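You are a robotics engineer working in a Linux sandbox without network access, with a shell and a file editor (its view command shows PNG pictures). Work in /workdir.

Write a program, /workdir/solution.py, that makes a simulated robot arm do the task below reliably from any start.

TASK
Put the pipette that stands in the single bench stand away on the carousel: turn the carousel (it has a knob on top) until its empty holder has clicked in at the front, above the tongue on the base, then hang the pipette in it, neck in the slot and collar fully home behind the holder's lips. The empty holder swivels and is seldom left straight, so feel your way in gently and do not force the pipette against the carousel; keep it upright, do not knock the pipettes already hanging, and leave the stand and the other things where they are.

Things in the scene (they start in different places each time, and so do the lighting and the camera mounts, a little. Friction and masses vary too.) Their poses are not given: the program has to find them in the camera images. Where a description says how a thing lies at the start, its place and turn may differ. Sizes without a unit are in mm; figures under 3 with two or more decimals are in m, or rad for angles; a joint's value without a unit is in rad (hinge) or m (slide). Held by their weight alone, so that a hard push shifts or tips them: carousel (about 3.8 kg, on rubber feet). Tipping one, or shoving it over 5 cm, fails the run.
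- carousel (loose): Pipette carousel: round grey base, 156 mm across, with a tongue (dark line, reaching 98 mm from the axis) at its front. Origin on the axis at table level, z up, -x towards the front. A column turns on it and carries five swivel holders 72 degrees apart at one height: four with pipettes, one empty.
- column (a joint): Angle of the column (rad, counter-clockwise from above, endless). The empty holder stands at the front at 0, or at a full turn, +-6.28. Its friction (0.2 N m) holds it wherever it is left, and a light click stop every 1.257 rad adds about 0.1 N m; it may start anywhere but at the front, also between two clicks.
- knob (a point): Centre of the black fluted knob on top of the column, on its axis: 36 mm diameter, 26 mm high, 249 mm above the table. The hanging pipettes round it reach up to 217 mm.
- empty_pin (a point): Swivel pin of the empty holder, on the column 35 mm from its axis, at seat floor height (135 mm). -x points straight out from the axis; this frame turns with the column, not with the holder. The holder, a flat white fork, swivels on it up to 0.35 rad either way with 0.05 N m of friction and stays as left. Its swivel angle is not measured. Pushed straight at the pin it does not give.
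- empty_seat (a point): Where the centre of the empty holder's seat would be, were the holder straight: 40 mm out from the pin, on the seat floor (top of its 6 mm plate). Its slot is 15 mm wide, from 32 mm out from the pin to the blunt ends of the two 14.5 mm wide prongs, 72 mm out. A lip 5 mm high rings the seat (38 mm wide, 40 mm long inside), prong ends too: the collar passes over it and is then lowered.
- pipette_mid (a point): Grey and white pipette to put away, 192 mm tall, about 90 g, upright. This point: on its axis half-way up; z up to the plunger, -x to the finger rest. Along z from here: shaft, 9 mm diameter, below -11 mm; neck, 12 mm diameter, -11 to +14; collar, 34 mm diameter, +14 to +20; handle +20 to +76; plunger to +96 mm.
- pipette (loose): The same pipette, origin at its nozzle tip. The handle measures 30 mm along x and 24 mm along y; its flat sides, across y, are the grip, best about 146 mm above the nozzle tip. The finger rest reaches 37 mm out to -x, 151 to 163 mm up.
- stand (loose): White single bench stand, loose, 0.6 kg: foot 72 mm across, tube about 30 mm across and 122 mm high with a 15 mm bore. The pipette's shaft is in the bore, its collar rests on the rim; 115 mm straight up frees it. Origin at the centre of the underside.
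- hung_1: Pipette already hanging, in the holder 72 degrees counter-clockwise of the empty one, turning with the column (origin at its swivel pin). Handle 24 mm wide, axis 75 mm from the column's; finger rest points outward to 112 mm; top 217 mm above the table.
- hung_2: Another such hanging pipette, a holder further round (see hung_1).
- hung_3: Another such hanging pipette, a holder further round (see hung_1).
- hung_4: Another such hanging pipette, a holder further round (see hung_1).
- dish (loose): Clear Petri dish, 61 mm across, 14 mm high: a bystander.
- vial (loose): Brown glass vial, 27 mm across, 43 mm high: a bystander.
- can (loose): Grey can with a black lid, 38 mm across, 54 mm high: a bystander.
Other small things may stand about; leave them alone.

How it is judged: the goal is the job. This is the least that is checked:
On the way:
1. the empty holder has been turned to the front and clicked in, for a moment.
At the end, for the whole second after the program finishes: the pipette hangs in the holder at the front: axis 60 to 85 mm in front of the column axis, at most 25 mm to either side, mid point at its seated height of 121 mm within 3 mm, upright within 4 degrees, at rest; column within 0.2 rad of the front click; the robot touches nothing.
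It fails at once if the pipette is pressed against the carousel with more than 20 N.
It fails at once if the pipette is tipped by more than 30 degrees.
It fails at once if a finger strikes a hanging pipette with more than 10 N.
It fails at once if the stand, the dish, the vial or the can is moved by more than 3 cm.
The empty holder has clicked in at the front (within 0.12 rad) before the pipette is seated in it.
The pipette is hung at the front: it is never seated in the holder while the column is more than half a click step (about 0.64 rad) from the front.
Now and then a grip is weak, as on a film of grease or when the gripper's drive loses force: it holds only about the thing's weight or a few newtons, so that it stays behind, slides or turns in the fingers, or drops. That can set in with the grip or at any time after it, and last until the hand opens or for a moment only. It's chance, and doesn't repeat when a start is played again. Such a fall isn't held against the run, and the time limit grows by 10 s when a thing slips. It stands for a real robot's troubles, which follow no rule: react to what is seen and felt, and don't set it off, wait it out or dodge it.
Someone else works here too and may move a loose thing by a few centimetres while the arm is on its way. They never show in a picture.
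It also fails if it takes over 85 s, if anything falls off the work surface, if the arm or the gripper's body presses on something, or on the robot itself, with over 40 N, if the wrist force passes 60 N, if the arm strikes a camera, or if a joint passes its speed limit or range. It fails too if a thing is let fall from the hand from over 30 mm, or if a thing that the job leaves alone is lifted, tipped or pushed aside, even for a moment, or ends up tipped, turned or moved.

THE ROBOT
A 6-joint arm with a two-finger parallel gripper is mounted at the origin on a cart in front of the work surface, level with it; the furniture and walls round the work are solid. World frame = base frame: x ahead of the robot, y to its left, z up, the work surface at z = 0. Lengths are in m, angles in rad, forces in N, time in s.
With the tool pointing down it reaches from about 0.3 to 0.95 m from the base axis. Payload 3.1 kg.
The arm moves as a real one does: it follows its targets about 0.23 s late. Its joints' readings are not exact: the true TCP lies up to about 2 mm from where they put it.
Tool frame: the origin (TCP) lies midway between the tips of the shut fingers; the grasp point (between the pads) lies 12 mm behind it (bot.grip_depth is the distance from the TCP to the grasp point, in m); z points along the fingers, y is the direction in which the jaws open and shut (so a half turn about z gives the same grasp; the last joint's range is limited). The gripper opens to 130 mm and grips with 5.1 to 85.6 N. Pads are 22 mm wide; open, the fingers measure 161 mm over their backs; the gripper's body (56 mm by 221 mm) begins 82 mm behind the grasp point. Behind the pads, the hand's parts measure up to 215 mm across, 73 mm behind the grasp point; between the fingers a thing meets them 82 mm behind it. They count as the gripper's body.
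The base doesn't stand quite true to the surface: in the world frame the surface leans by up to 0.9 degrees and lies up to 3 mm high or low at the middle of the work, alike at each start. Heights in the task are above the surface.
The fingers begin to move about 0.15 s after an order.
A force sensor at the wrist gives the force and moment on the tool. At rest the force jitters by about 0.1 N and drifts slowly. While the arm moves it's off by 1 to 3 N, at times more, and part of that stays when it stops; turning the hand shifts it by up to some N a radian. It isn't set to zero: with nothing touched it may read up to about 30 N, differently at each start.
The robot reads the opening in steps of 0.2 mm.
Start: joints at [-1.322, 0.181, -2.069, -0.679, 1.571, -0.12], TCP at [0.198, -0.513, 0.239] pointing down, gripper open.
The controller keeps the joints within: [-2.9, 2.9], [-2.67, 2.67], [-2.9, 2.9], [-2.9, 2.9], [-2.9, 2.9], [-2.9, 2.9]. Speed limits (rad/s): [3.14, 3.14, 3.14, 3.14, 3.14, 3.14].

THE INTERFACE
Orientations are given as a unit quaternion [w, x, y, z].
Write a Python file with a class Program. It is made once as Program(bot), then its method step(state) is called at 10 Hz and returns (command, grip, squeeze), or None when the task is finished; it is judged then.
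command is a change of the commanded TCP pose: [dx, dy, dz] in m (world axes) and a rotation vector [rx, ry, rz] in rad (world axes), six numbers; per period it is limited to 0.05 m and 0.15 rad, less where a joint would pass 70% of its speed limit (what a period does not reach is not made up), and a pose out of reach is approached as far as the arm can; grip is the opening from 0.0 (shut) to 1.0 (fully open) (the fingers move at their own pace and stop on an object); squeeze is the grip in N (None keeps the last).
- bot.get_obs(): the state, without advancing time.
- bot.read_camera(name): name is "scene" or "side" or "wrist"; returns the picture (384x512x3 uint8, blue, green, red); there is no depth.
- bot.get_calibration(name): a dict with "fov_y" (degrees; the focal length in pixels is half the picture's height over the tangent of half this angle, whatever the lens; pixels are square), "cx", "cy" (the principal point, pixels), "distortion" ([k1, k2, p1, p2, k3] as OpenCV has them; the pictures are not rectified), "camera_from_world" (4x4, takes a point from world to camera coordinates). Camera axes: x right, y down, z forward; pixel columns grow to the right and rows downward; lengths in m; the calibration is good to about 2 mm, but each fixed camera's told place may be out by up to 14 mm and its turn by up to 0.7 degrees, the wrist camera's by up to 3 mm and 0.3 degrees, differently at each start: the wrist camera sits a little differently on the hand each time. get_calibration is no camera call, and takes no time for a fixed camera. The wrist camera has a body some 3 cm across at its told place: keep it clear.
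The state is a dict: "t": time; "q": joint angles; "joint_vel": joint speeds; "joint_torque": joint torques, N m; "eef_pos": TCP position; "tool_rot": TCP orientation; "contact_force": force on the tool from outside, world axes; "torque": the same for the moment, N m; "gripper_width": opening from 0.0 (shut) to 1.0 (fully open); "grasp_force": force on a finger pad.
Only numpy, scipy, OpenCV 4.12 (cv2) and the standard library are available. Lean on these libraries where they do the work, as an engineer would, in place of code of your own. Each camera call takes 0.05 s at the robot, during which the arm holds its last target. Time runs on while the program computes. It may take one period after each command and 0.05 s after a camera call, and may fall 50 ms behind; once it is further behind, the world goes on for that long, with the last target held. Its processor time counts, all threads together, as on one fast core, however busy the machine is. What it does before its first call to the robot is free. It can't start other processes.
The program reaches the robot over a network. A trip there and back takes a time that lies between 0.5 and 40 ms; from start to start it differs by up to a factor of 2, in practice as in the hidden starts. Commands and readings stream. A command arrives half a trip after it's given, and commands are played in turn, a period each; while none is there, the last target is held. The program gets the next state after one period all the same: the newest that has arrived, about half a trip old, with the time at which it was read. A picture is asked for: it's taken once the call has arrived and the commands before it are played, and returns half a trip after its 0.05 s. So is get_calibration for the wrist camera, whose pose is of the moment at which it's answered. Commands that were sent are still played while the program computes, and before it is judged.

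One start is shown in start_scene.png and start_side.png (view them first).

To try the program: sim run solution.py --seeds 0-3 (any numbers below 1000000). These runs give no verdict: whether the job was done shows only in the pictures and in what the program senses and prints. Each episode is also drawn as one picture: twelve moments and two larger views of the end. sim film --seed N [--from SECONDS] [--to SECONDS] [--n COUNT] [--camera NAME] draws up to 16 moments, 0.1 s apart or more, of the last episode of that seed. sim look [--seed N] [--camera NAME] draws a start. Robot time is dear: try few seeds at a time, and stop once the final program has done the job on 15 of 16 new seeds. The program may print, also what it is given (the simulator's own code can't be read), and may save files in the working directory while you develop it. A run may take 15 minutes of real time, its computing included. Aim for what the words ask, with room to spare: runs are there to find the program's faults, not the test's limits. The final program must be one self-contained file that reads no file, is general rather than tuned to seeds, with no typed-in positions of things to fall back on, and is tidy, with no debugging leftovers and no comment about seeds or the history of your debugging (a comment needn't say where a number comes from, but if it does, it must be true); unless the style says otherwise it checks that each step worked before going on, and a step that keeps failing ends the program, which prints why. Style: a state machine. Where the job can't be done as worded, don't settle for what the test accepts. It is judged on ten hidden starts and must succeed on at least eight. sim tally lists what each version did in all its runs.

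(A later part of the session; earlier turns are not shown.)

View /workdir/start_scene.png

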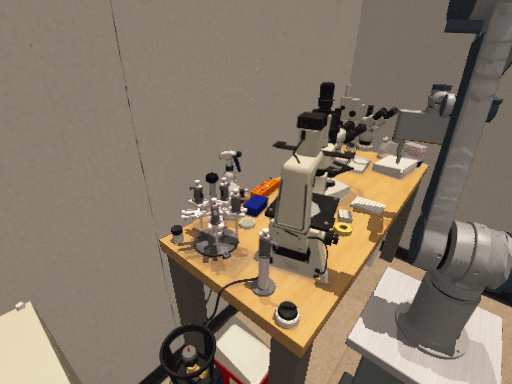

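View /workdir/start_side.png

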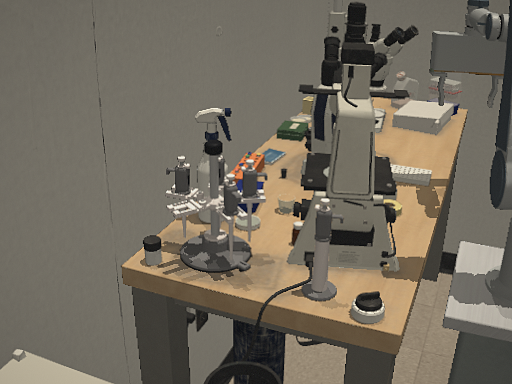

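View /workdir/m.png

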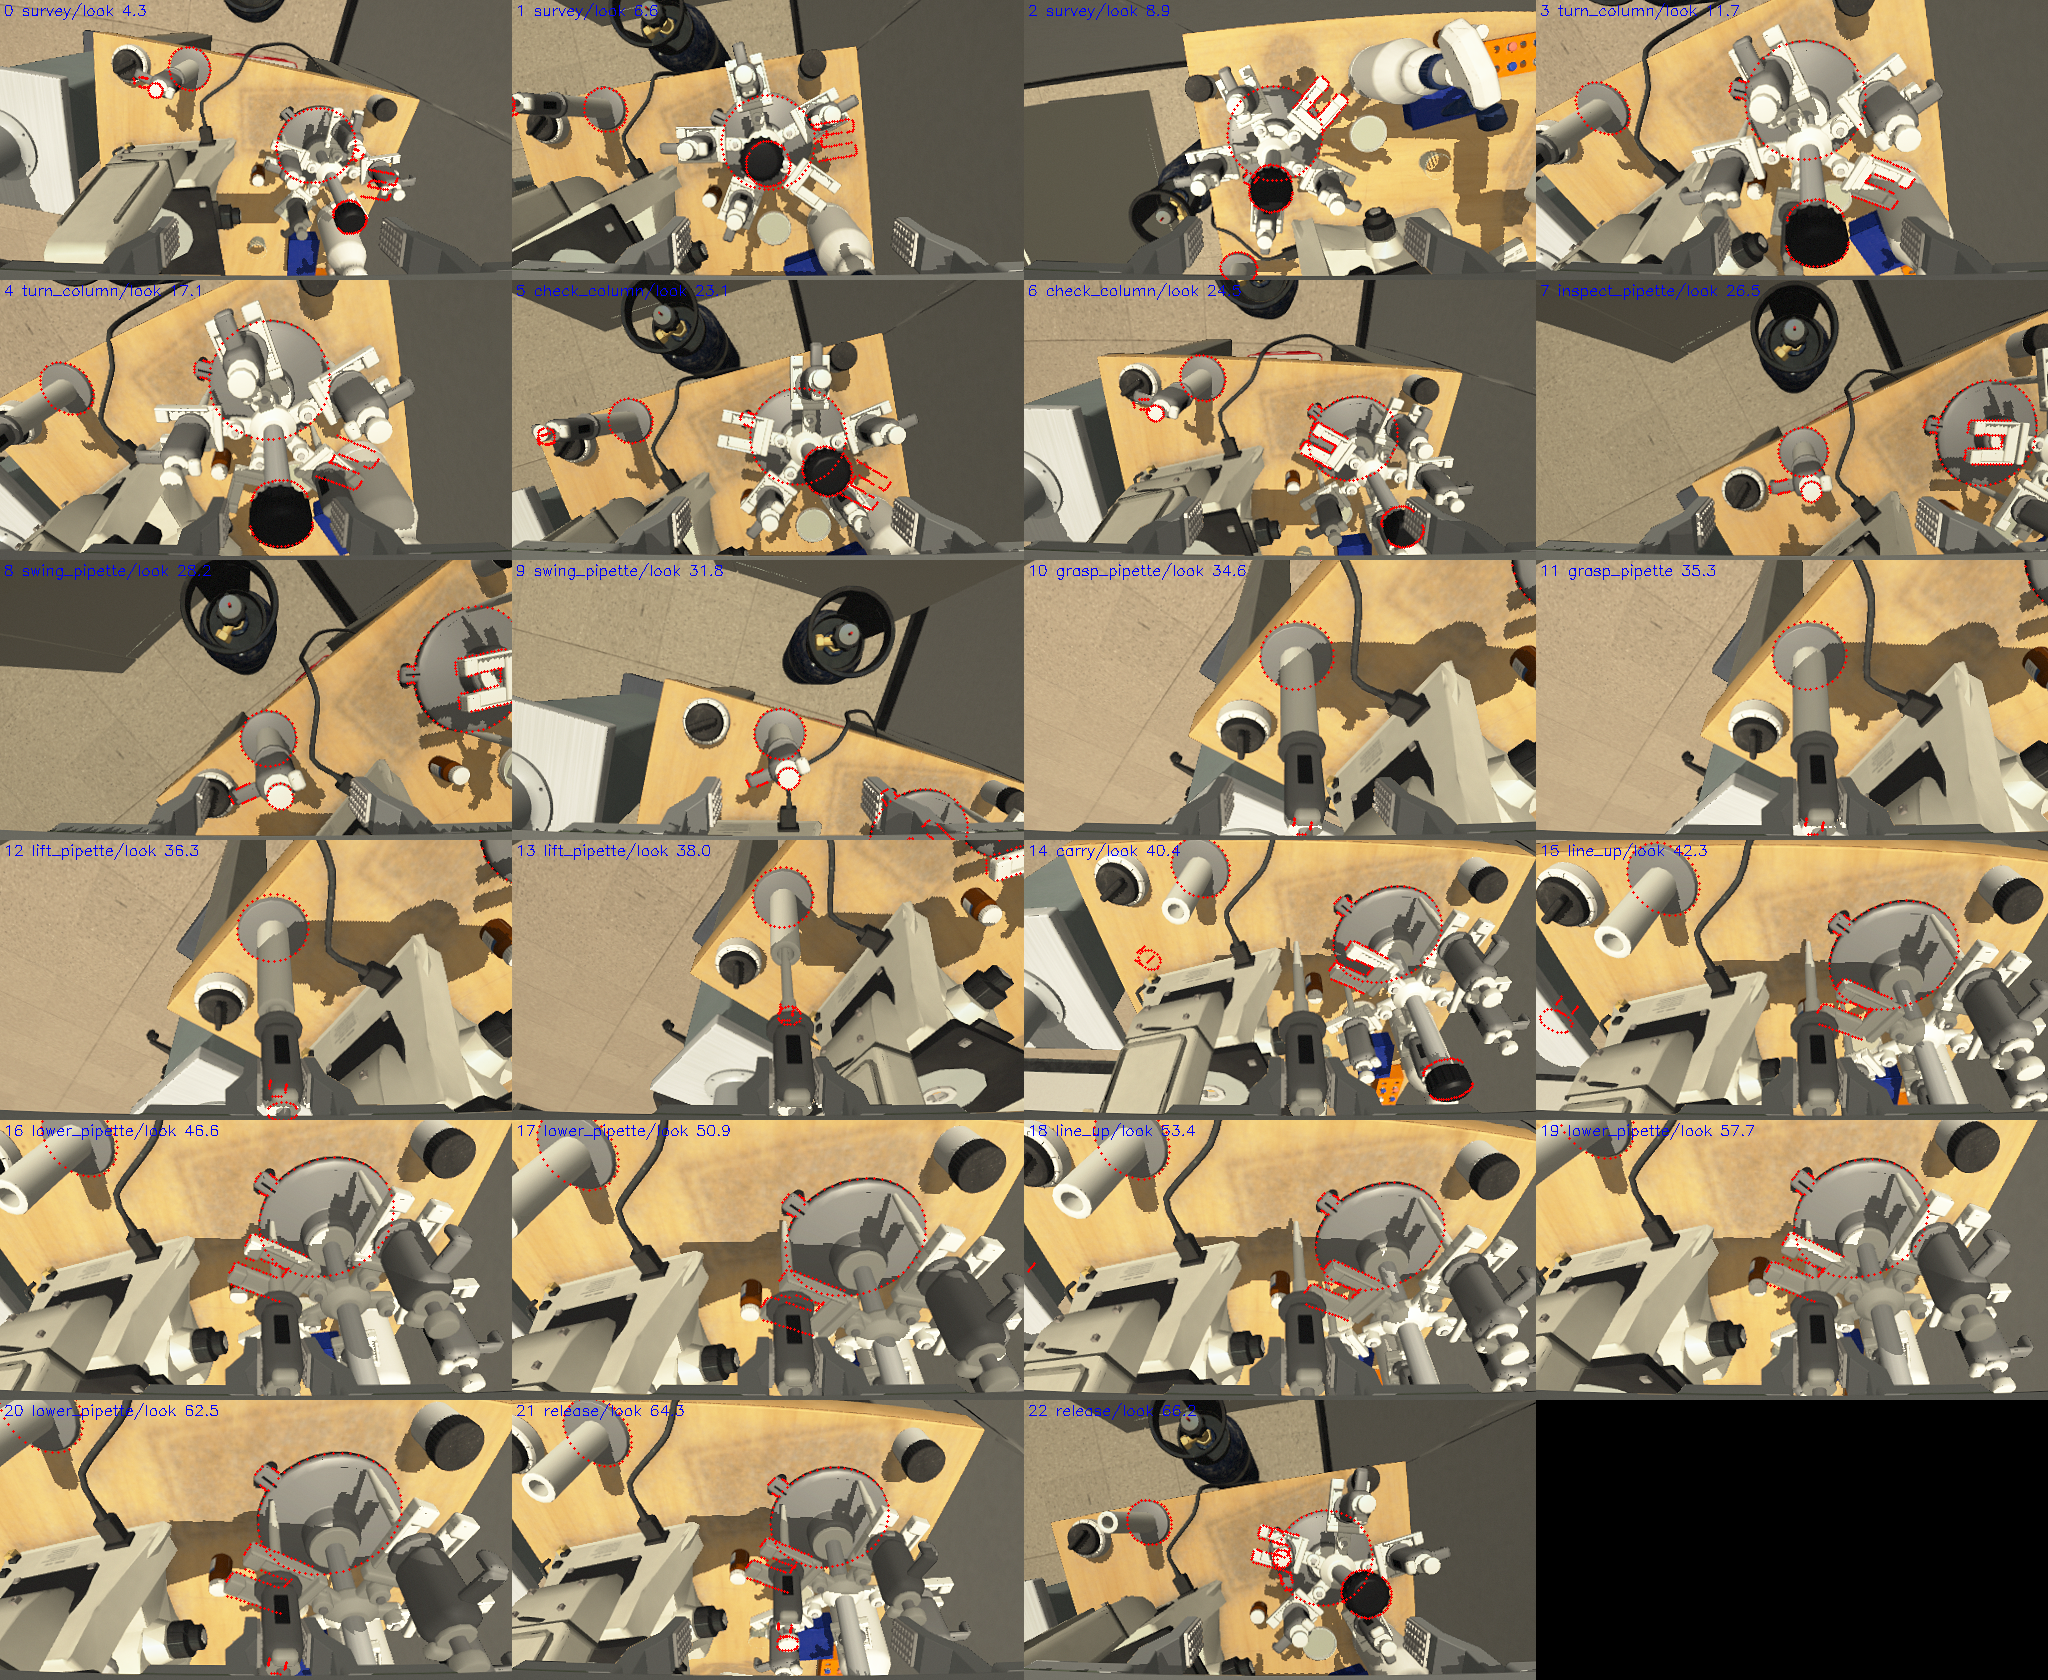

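View /workdir/pics/film_12_2.png

```bash
cd /workdir; sim run dev.py --seeds 3-6
```

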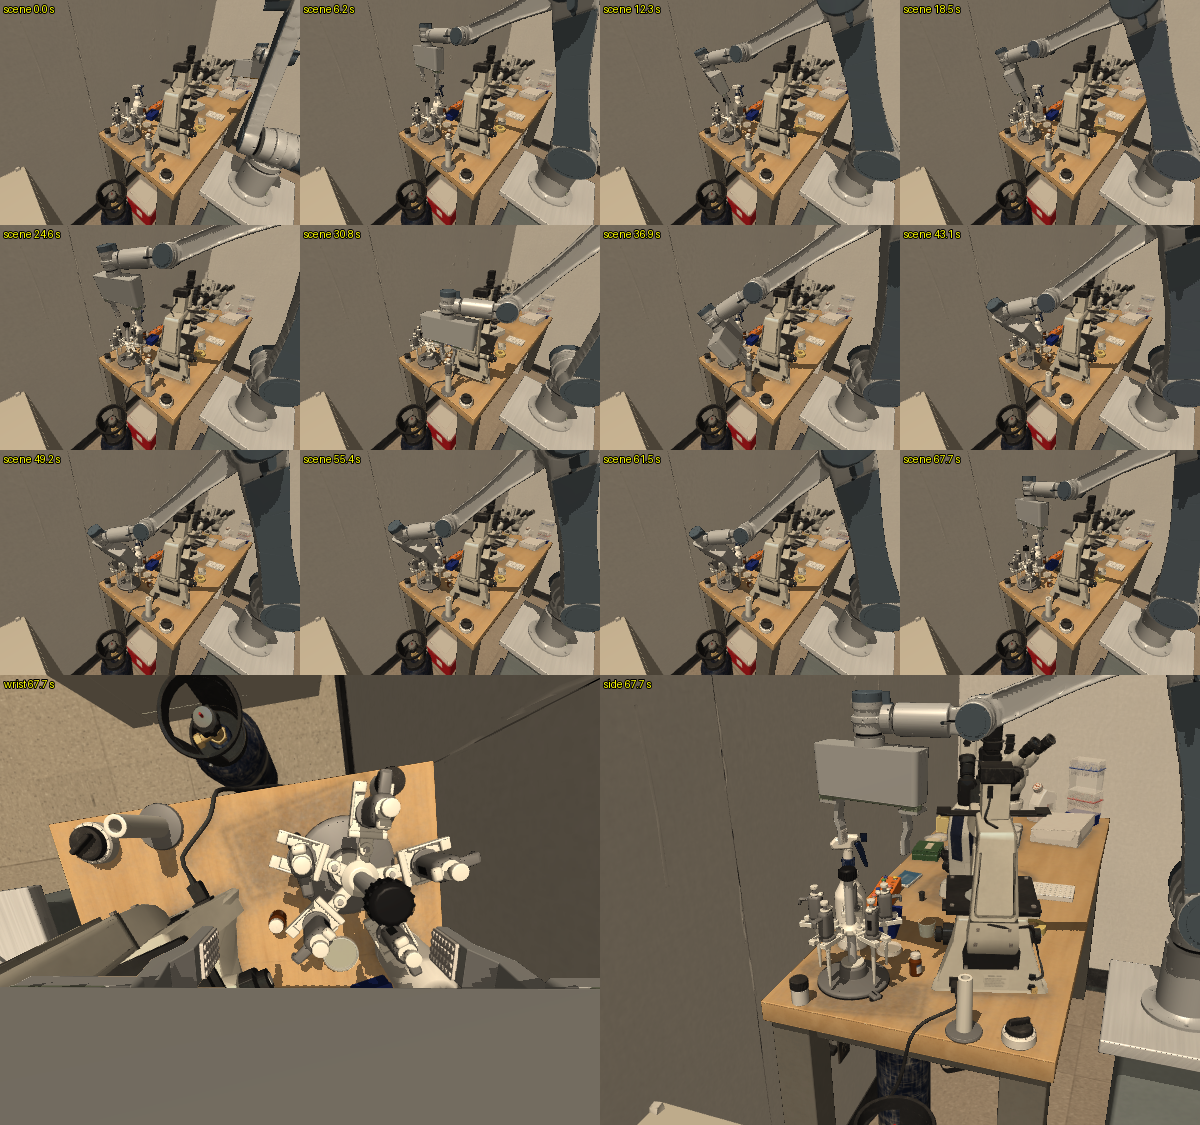

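```text
seed 3: ran (72.93 s, 2.13 s of it while the program computed)
  peaks (forces smoothed over 0.04 s; joint_speed as a share of its limit): {'wrist_N': 10.52, 'joint_speed': 0.42}; upsets: ['carousel was moved 25 mm at 10.0 s']
  printed:
      0.0 s  cross_bench
    /workdir/data/run_225476024.pkl
      2.6 s  survey
      8.8 s  turn_column
     11.4 s    the carousel has moved
     11.9 s  survey
     17.8 s  turn_column
     29.7 s  check_column
     33.3 s    the empty holder is +0.081 rad from the front
     33.3 s  turn_column
     38.2 s  check_column
     41.3 s    the empty holder is -0.006 rad from the front
     41.3 s  inspect_pipette
     43.2 s  swing_pipette
     48.0 s  grasp_pipette
     51.3 s  lift_pipette
     54.7 s  carry
     56.5 s  line_up
     58.7 s  enter_slot
     62.1 s    stopped 35.7 mm from the pin
     62.2 s  lower_pipette
     67.9 s    stopped +0.0 mm above the seat
     67.9 s  release
     71.5 s    the plunger is 1.1 mm beside and -0.1 mm above its place
     71.5 s  Done: the pipette hangs in the holder at the front.
    eye_turn [ 0.0017  0.0016 -0.0118] eye_shift [ 0.0002 -0.002  -0.0009] lean [ 0.0125 -0.0015] front 2.7274 column 2.7136 swivel 0.0479 pipette_yaw 1.6046 carousel [0.5889 0.1408 0.003 ] stand [0.371  0.2119 0.0026] pipette [0.5187 0.1698 0.0282] held [-0.0008 -0.0007  0.0015] slide 0.0001 pitch -0.014
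seed 4: ran (59.89 s, 1.58 s of it while the program computed)
  peaks (forces smoothed over 0.04 s; joint_speed as a share of its limit): {'wrist_N': 12.92, 'joint_speed': 0.43}
  printed:
      0.0 s  cross_bench
    /workdir/data/run_225475919.pkl
      2.6 s  survey
      8.8 s  turn_column
     16.1 s  check_column
     20.1 s    the empty holder is +0.879 rad from the front
     20.1 s  turn_column
     25.7 s  check_column
     29.1 s    the empty holder is +0.013 rad from the front
     29.1 s  inspect_pipette
     31.1 s  swing_pipette
     35.8 s  grasp_pipette
     39.0 s  lift_pipette
     42.2 s  carry
     43.8 s  line_up
     46.0 s  enter_slot
     49.3 s    stopped 36.5 mm from the pin
     49.4 s  lower_pipette
     54.9 s    stopped -0.8 mm above the seat
     54.9 s  release
     58.5 s    the plunger is 1.2 mm beside and +0.5 mm above its place
     58.5 s  Done: the pipette hangs in the holder at the front.
    eye_turn [ 0.0033  0.0004 -0.0087] eye_shift [ 0.0002 -0.0005 -0.002 ] lean [ 0.0078 -0.0035] front 2.5008 column 2.5149 swivel 0.2035 pipette_yaw 1.479 carousel [0.6153 0.0998 0.0017] stand [0.3941 0.2107 0.0012] pipette [0.5503 0.1359 0.0273] held [-0.001  -0.0002  0.003 ] slide -0.0 pitch -0.0115
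seed 5: ran (61.52 s, 1.54 s of it while the program computed)
  peaks (forces smoothed over 0.04 s; joint_speed as a share of its limit): {'wrist_N': 13.06, 'joint_speed': 0.43}
  printed:
      0.0 s  cross_bench
    /workdir/data/run_225476020.pkl
      2.6 s  survey
      8.7 s  turn_column
     16.6 s  check_column
     20.5 s    the empty holder is +0.679 rad from the front
     20.5 s  turn_column
     26.0 s  check_column
     29.3 s    the empty holder is +0.005 rad from the front
     29.3 s  inspect_pipette
     31.3 s  swing_pipette
     36.6 s  grasp_pipette
     40.1 s  lift_pipette
     43.5 s  carry
     45.2 s  line_up
     47.5 s  enter_slot
     50.8 s    stopped 36.8 mm from the pin
     50.9 s  lower_pipette
     56.3 s    stopped -0.3 mm above the seat
     56.3 s  release
     60.1 s    the plunger is 1.4 mm beside and +1.1 mm above its place
     60.1 s  Done: the pipette hangs in the holder at the front.
    eye_turn [ 0.0024 -0.     -0.012 ] eye_shift [-0.0008  0.0011 -0.0014] lean [ 0.0091 -0.0041] front 2.5841 column 2.5838 swivel 0.3095 pipette_yaw 1.6126 carousel [0.6294 0.1456 0.0026] stand [0.3691 0.211  0.002 ] pipette [0.561  0.1733 0.0287] held [-0.001  -0.0001  0.0025] slide 0.0 pitch -0.01
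seed 6: ran (63.87 s, 1.9 s of it while the program computed)
  peaks (forces smoothed over 0.04 s; joint_speed as a share of its limit): {'wrist_N': 10.44, 'joint_speed': 0.42}
  printed:
      0.0 s  cross_bench
    /workdir/data/run_225475933.pkl
      2.6 s  survey
      8.7 s  turn_column
     14.9 s  check_column
     18.4 s    the empty holder is -0.592 rad from the front
     18.4 s  turn_column
     24.3 s  check_column
     27.5 s    the empty holder is +0.545 rad from the front
     27.5 s  turn_column
     33.0 s  check_column
     36.4 s    the empty holder is +0.023 rad from the front
     36.4 s  inspect_pipette
     38.4 s  grasp_pipette
     41.5 s  lift_pipette
     44.8 s  carry
     46.5 s    the pipette has slid -1.3 mm and turned -0.09 rad
     46.5 s  line_up
     48.2 s    the pipette has slid 0.0 mm and turned -0.02 rad
     48.2 s  line_up
     49.8 s  enter_slot
     53.1 s    stopped 36.9 mm from the pin
     53.2 s  lower_pipette
     58.7 s    stopped -0.4 mm above the seat
     58.7 s  release
     62.4 s    the plunger is 1.9 mm beside and -0.2 mm above its place
     62.4 s  Done: the pipette hangs in the holder at the front.
    eye_turn [ 0.0016  0.0003 -0.0082] eye_shift [-0.0003 -0.0017 -0.0015] lean [ 0.0097 -0.0019] front 2.6831 column 2.7029 swivel 0.3274 pipette_yaw 1.5976 carousel [0.609  0.1324 0.0045] stand [0.4106 0.2164 0.0043] pipette [0.5375 0.1501 0.0293] held [ 0.0008 -0.0006  0.0031] slide 0.0001 pitch -0.0282
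seed 3 drawn, picture: /workdir/pics/film_16_3.png
seed 4 drawn, picture: /workdir/pics/film_16_4.png
seed 5 drawn, picture: /workdir/pics/film_16_5.png
seed 6 drawn, picture: /workdir/pics/film_16_6.png
4 run
```

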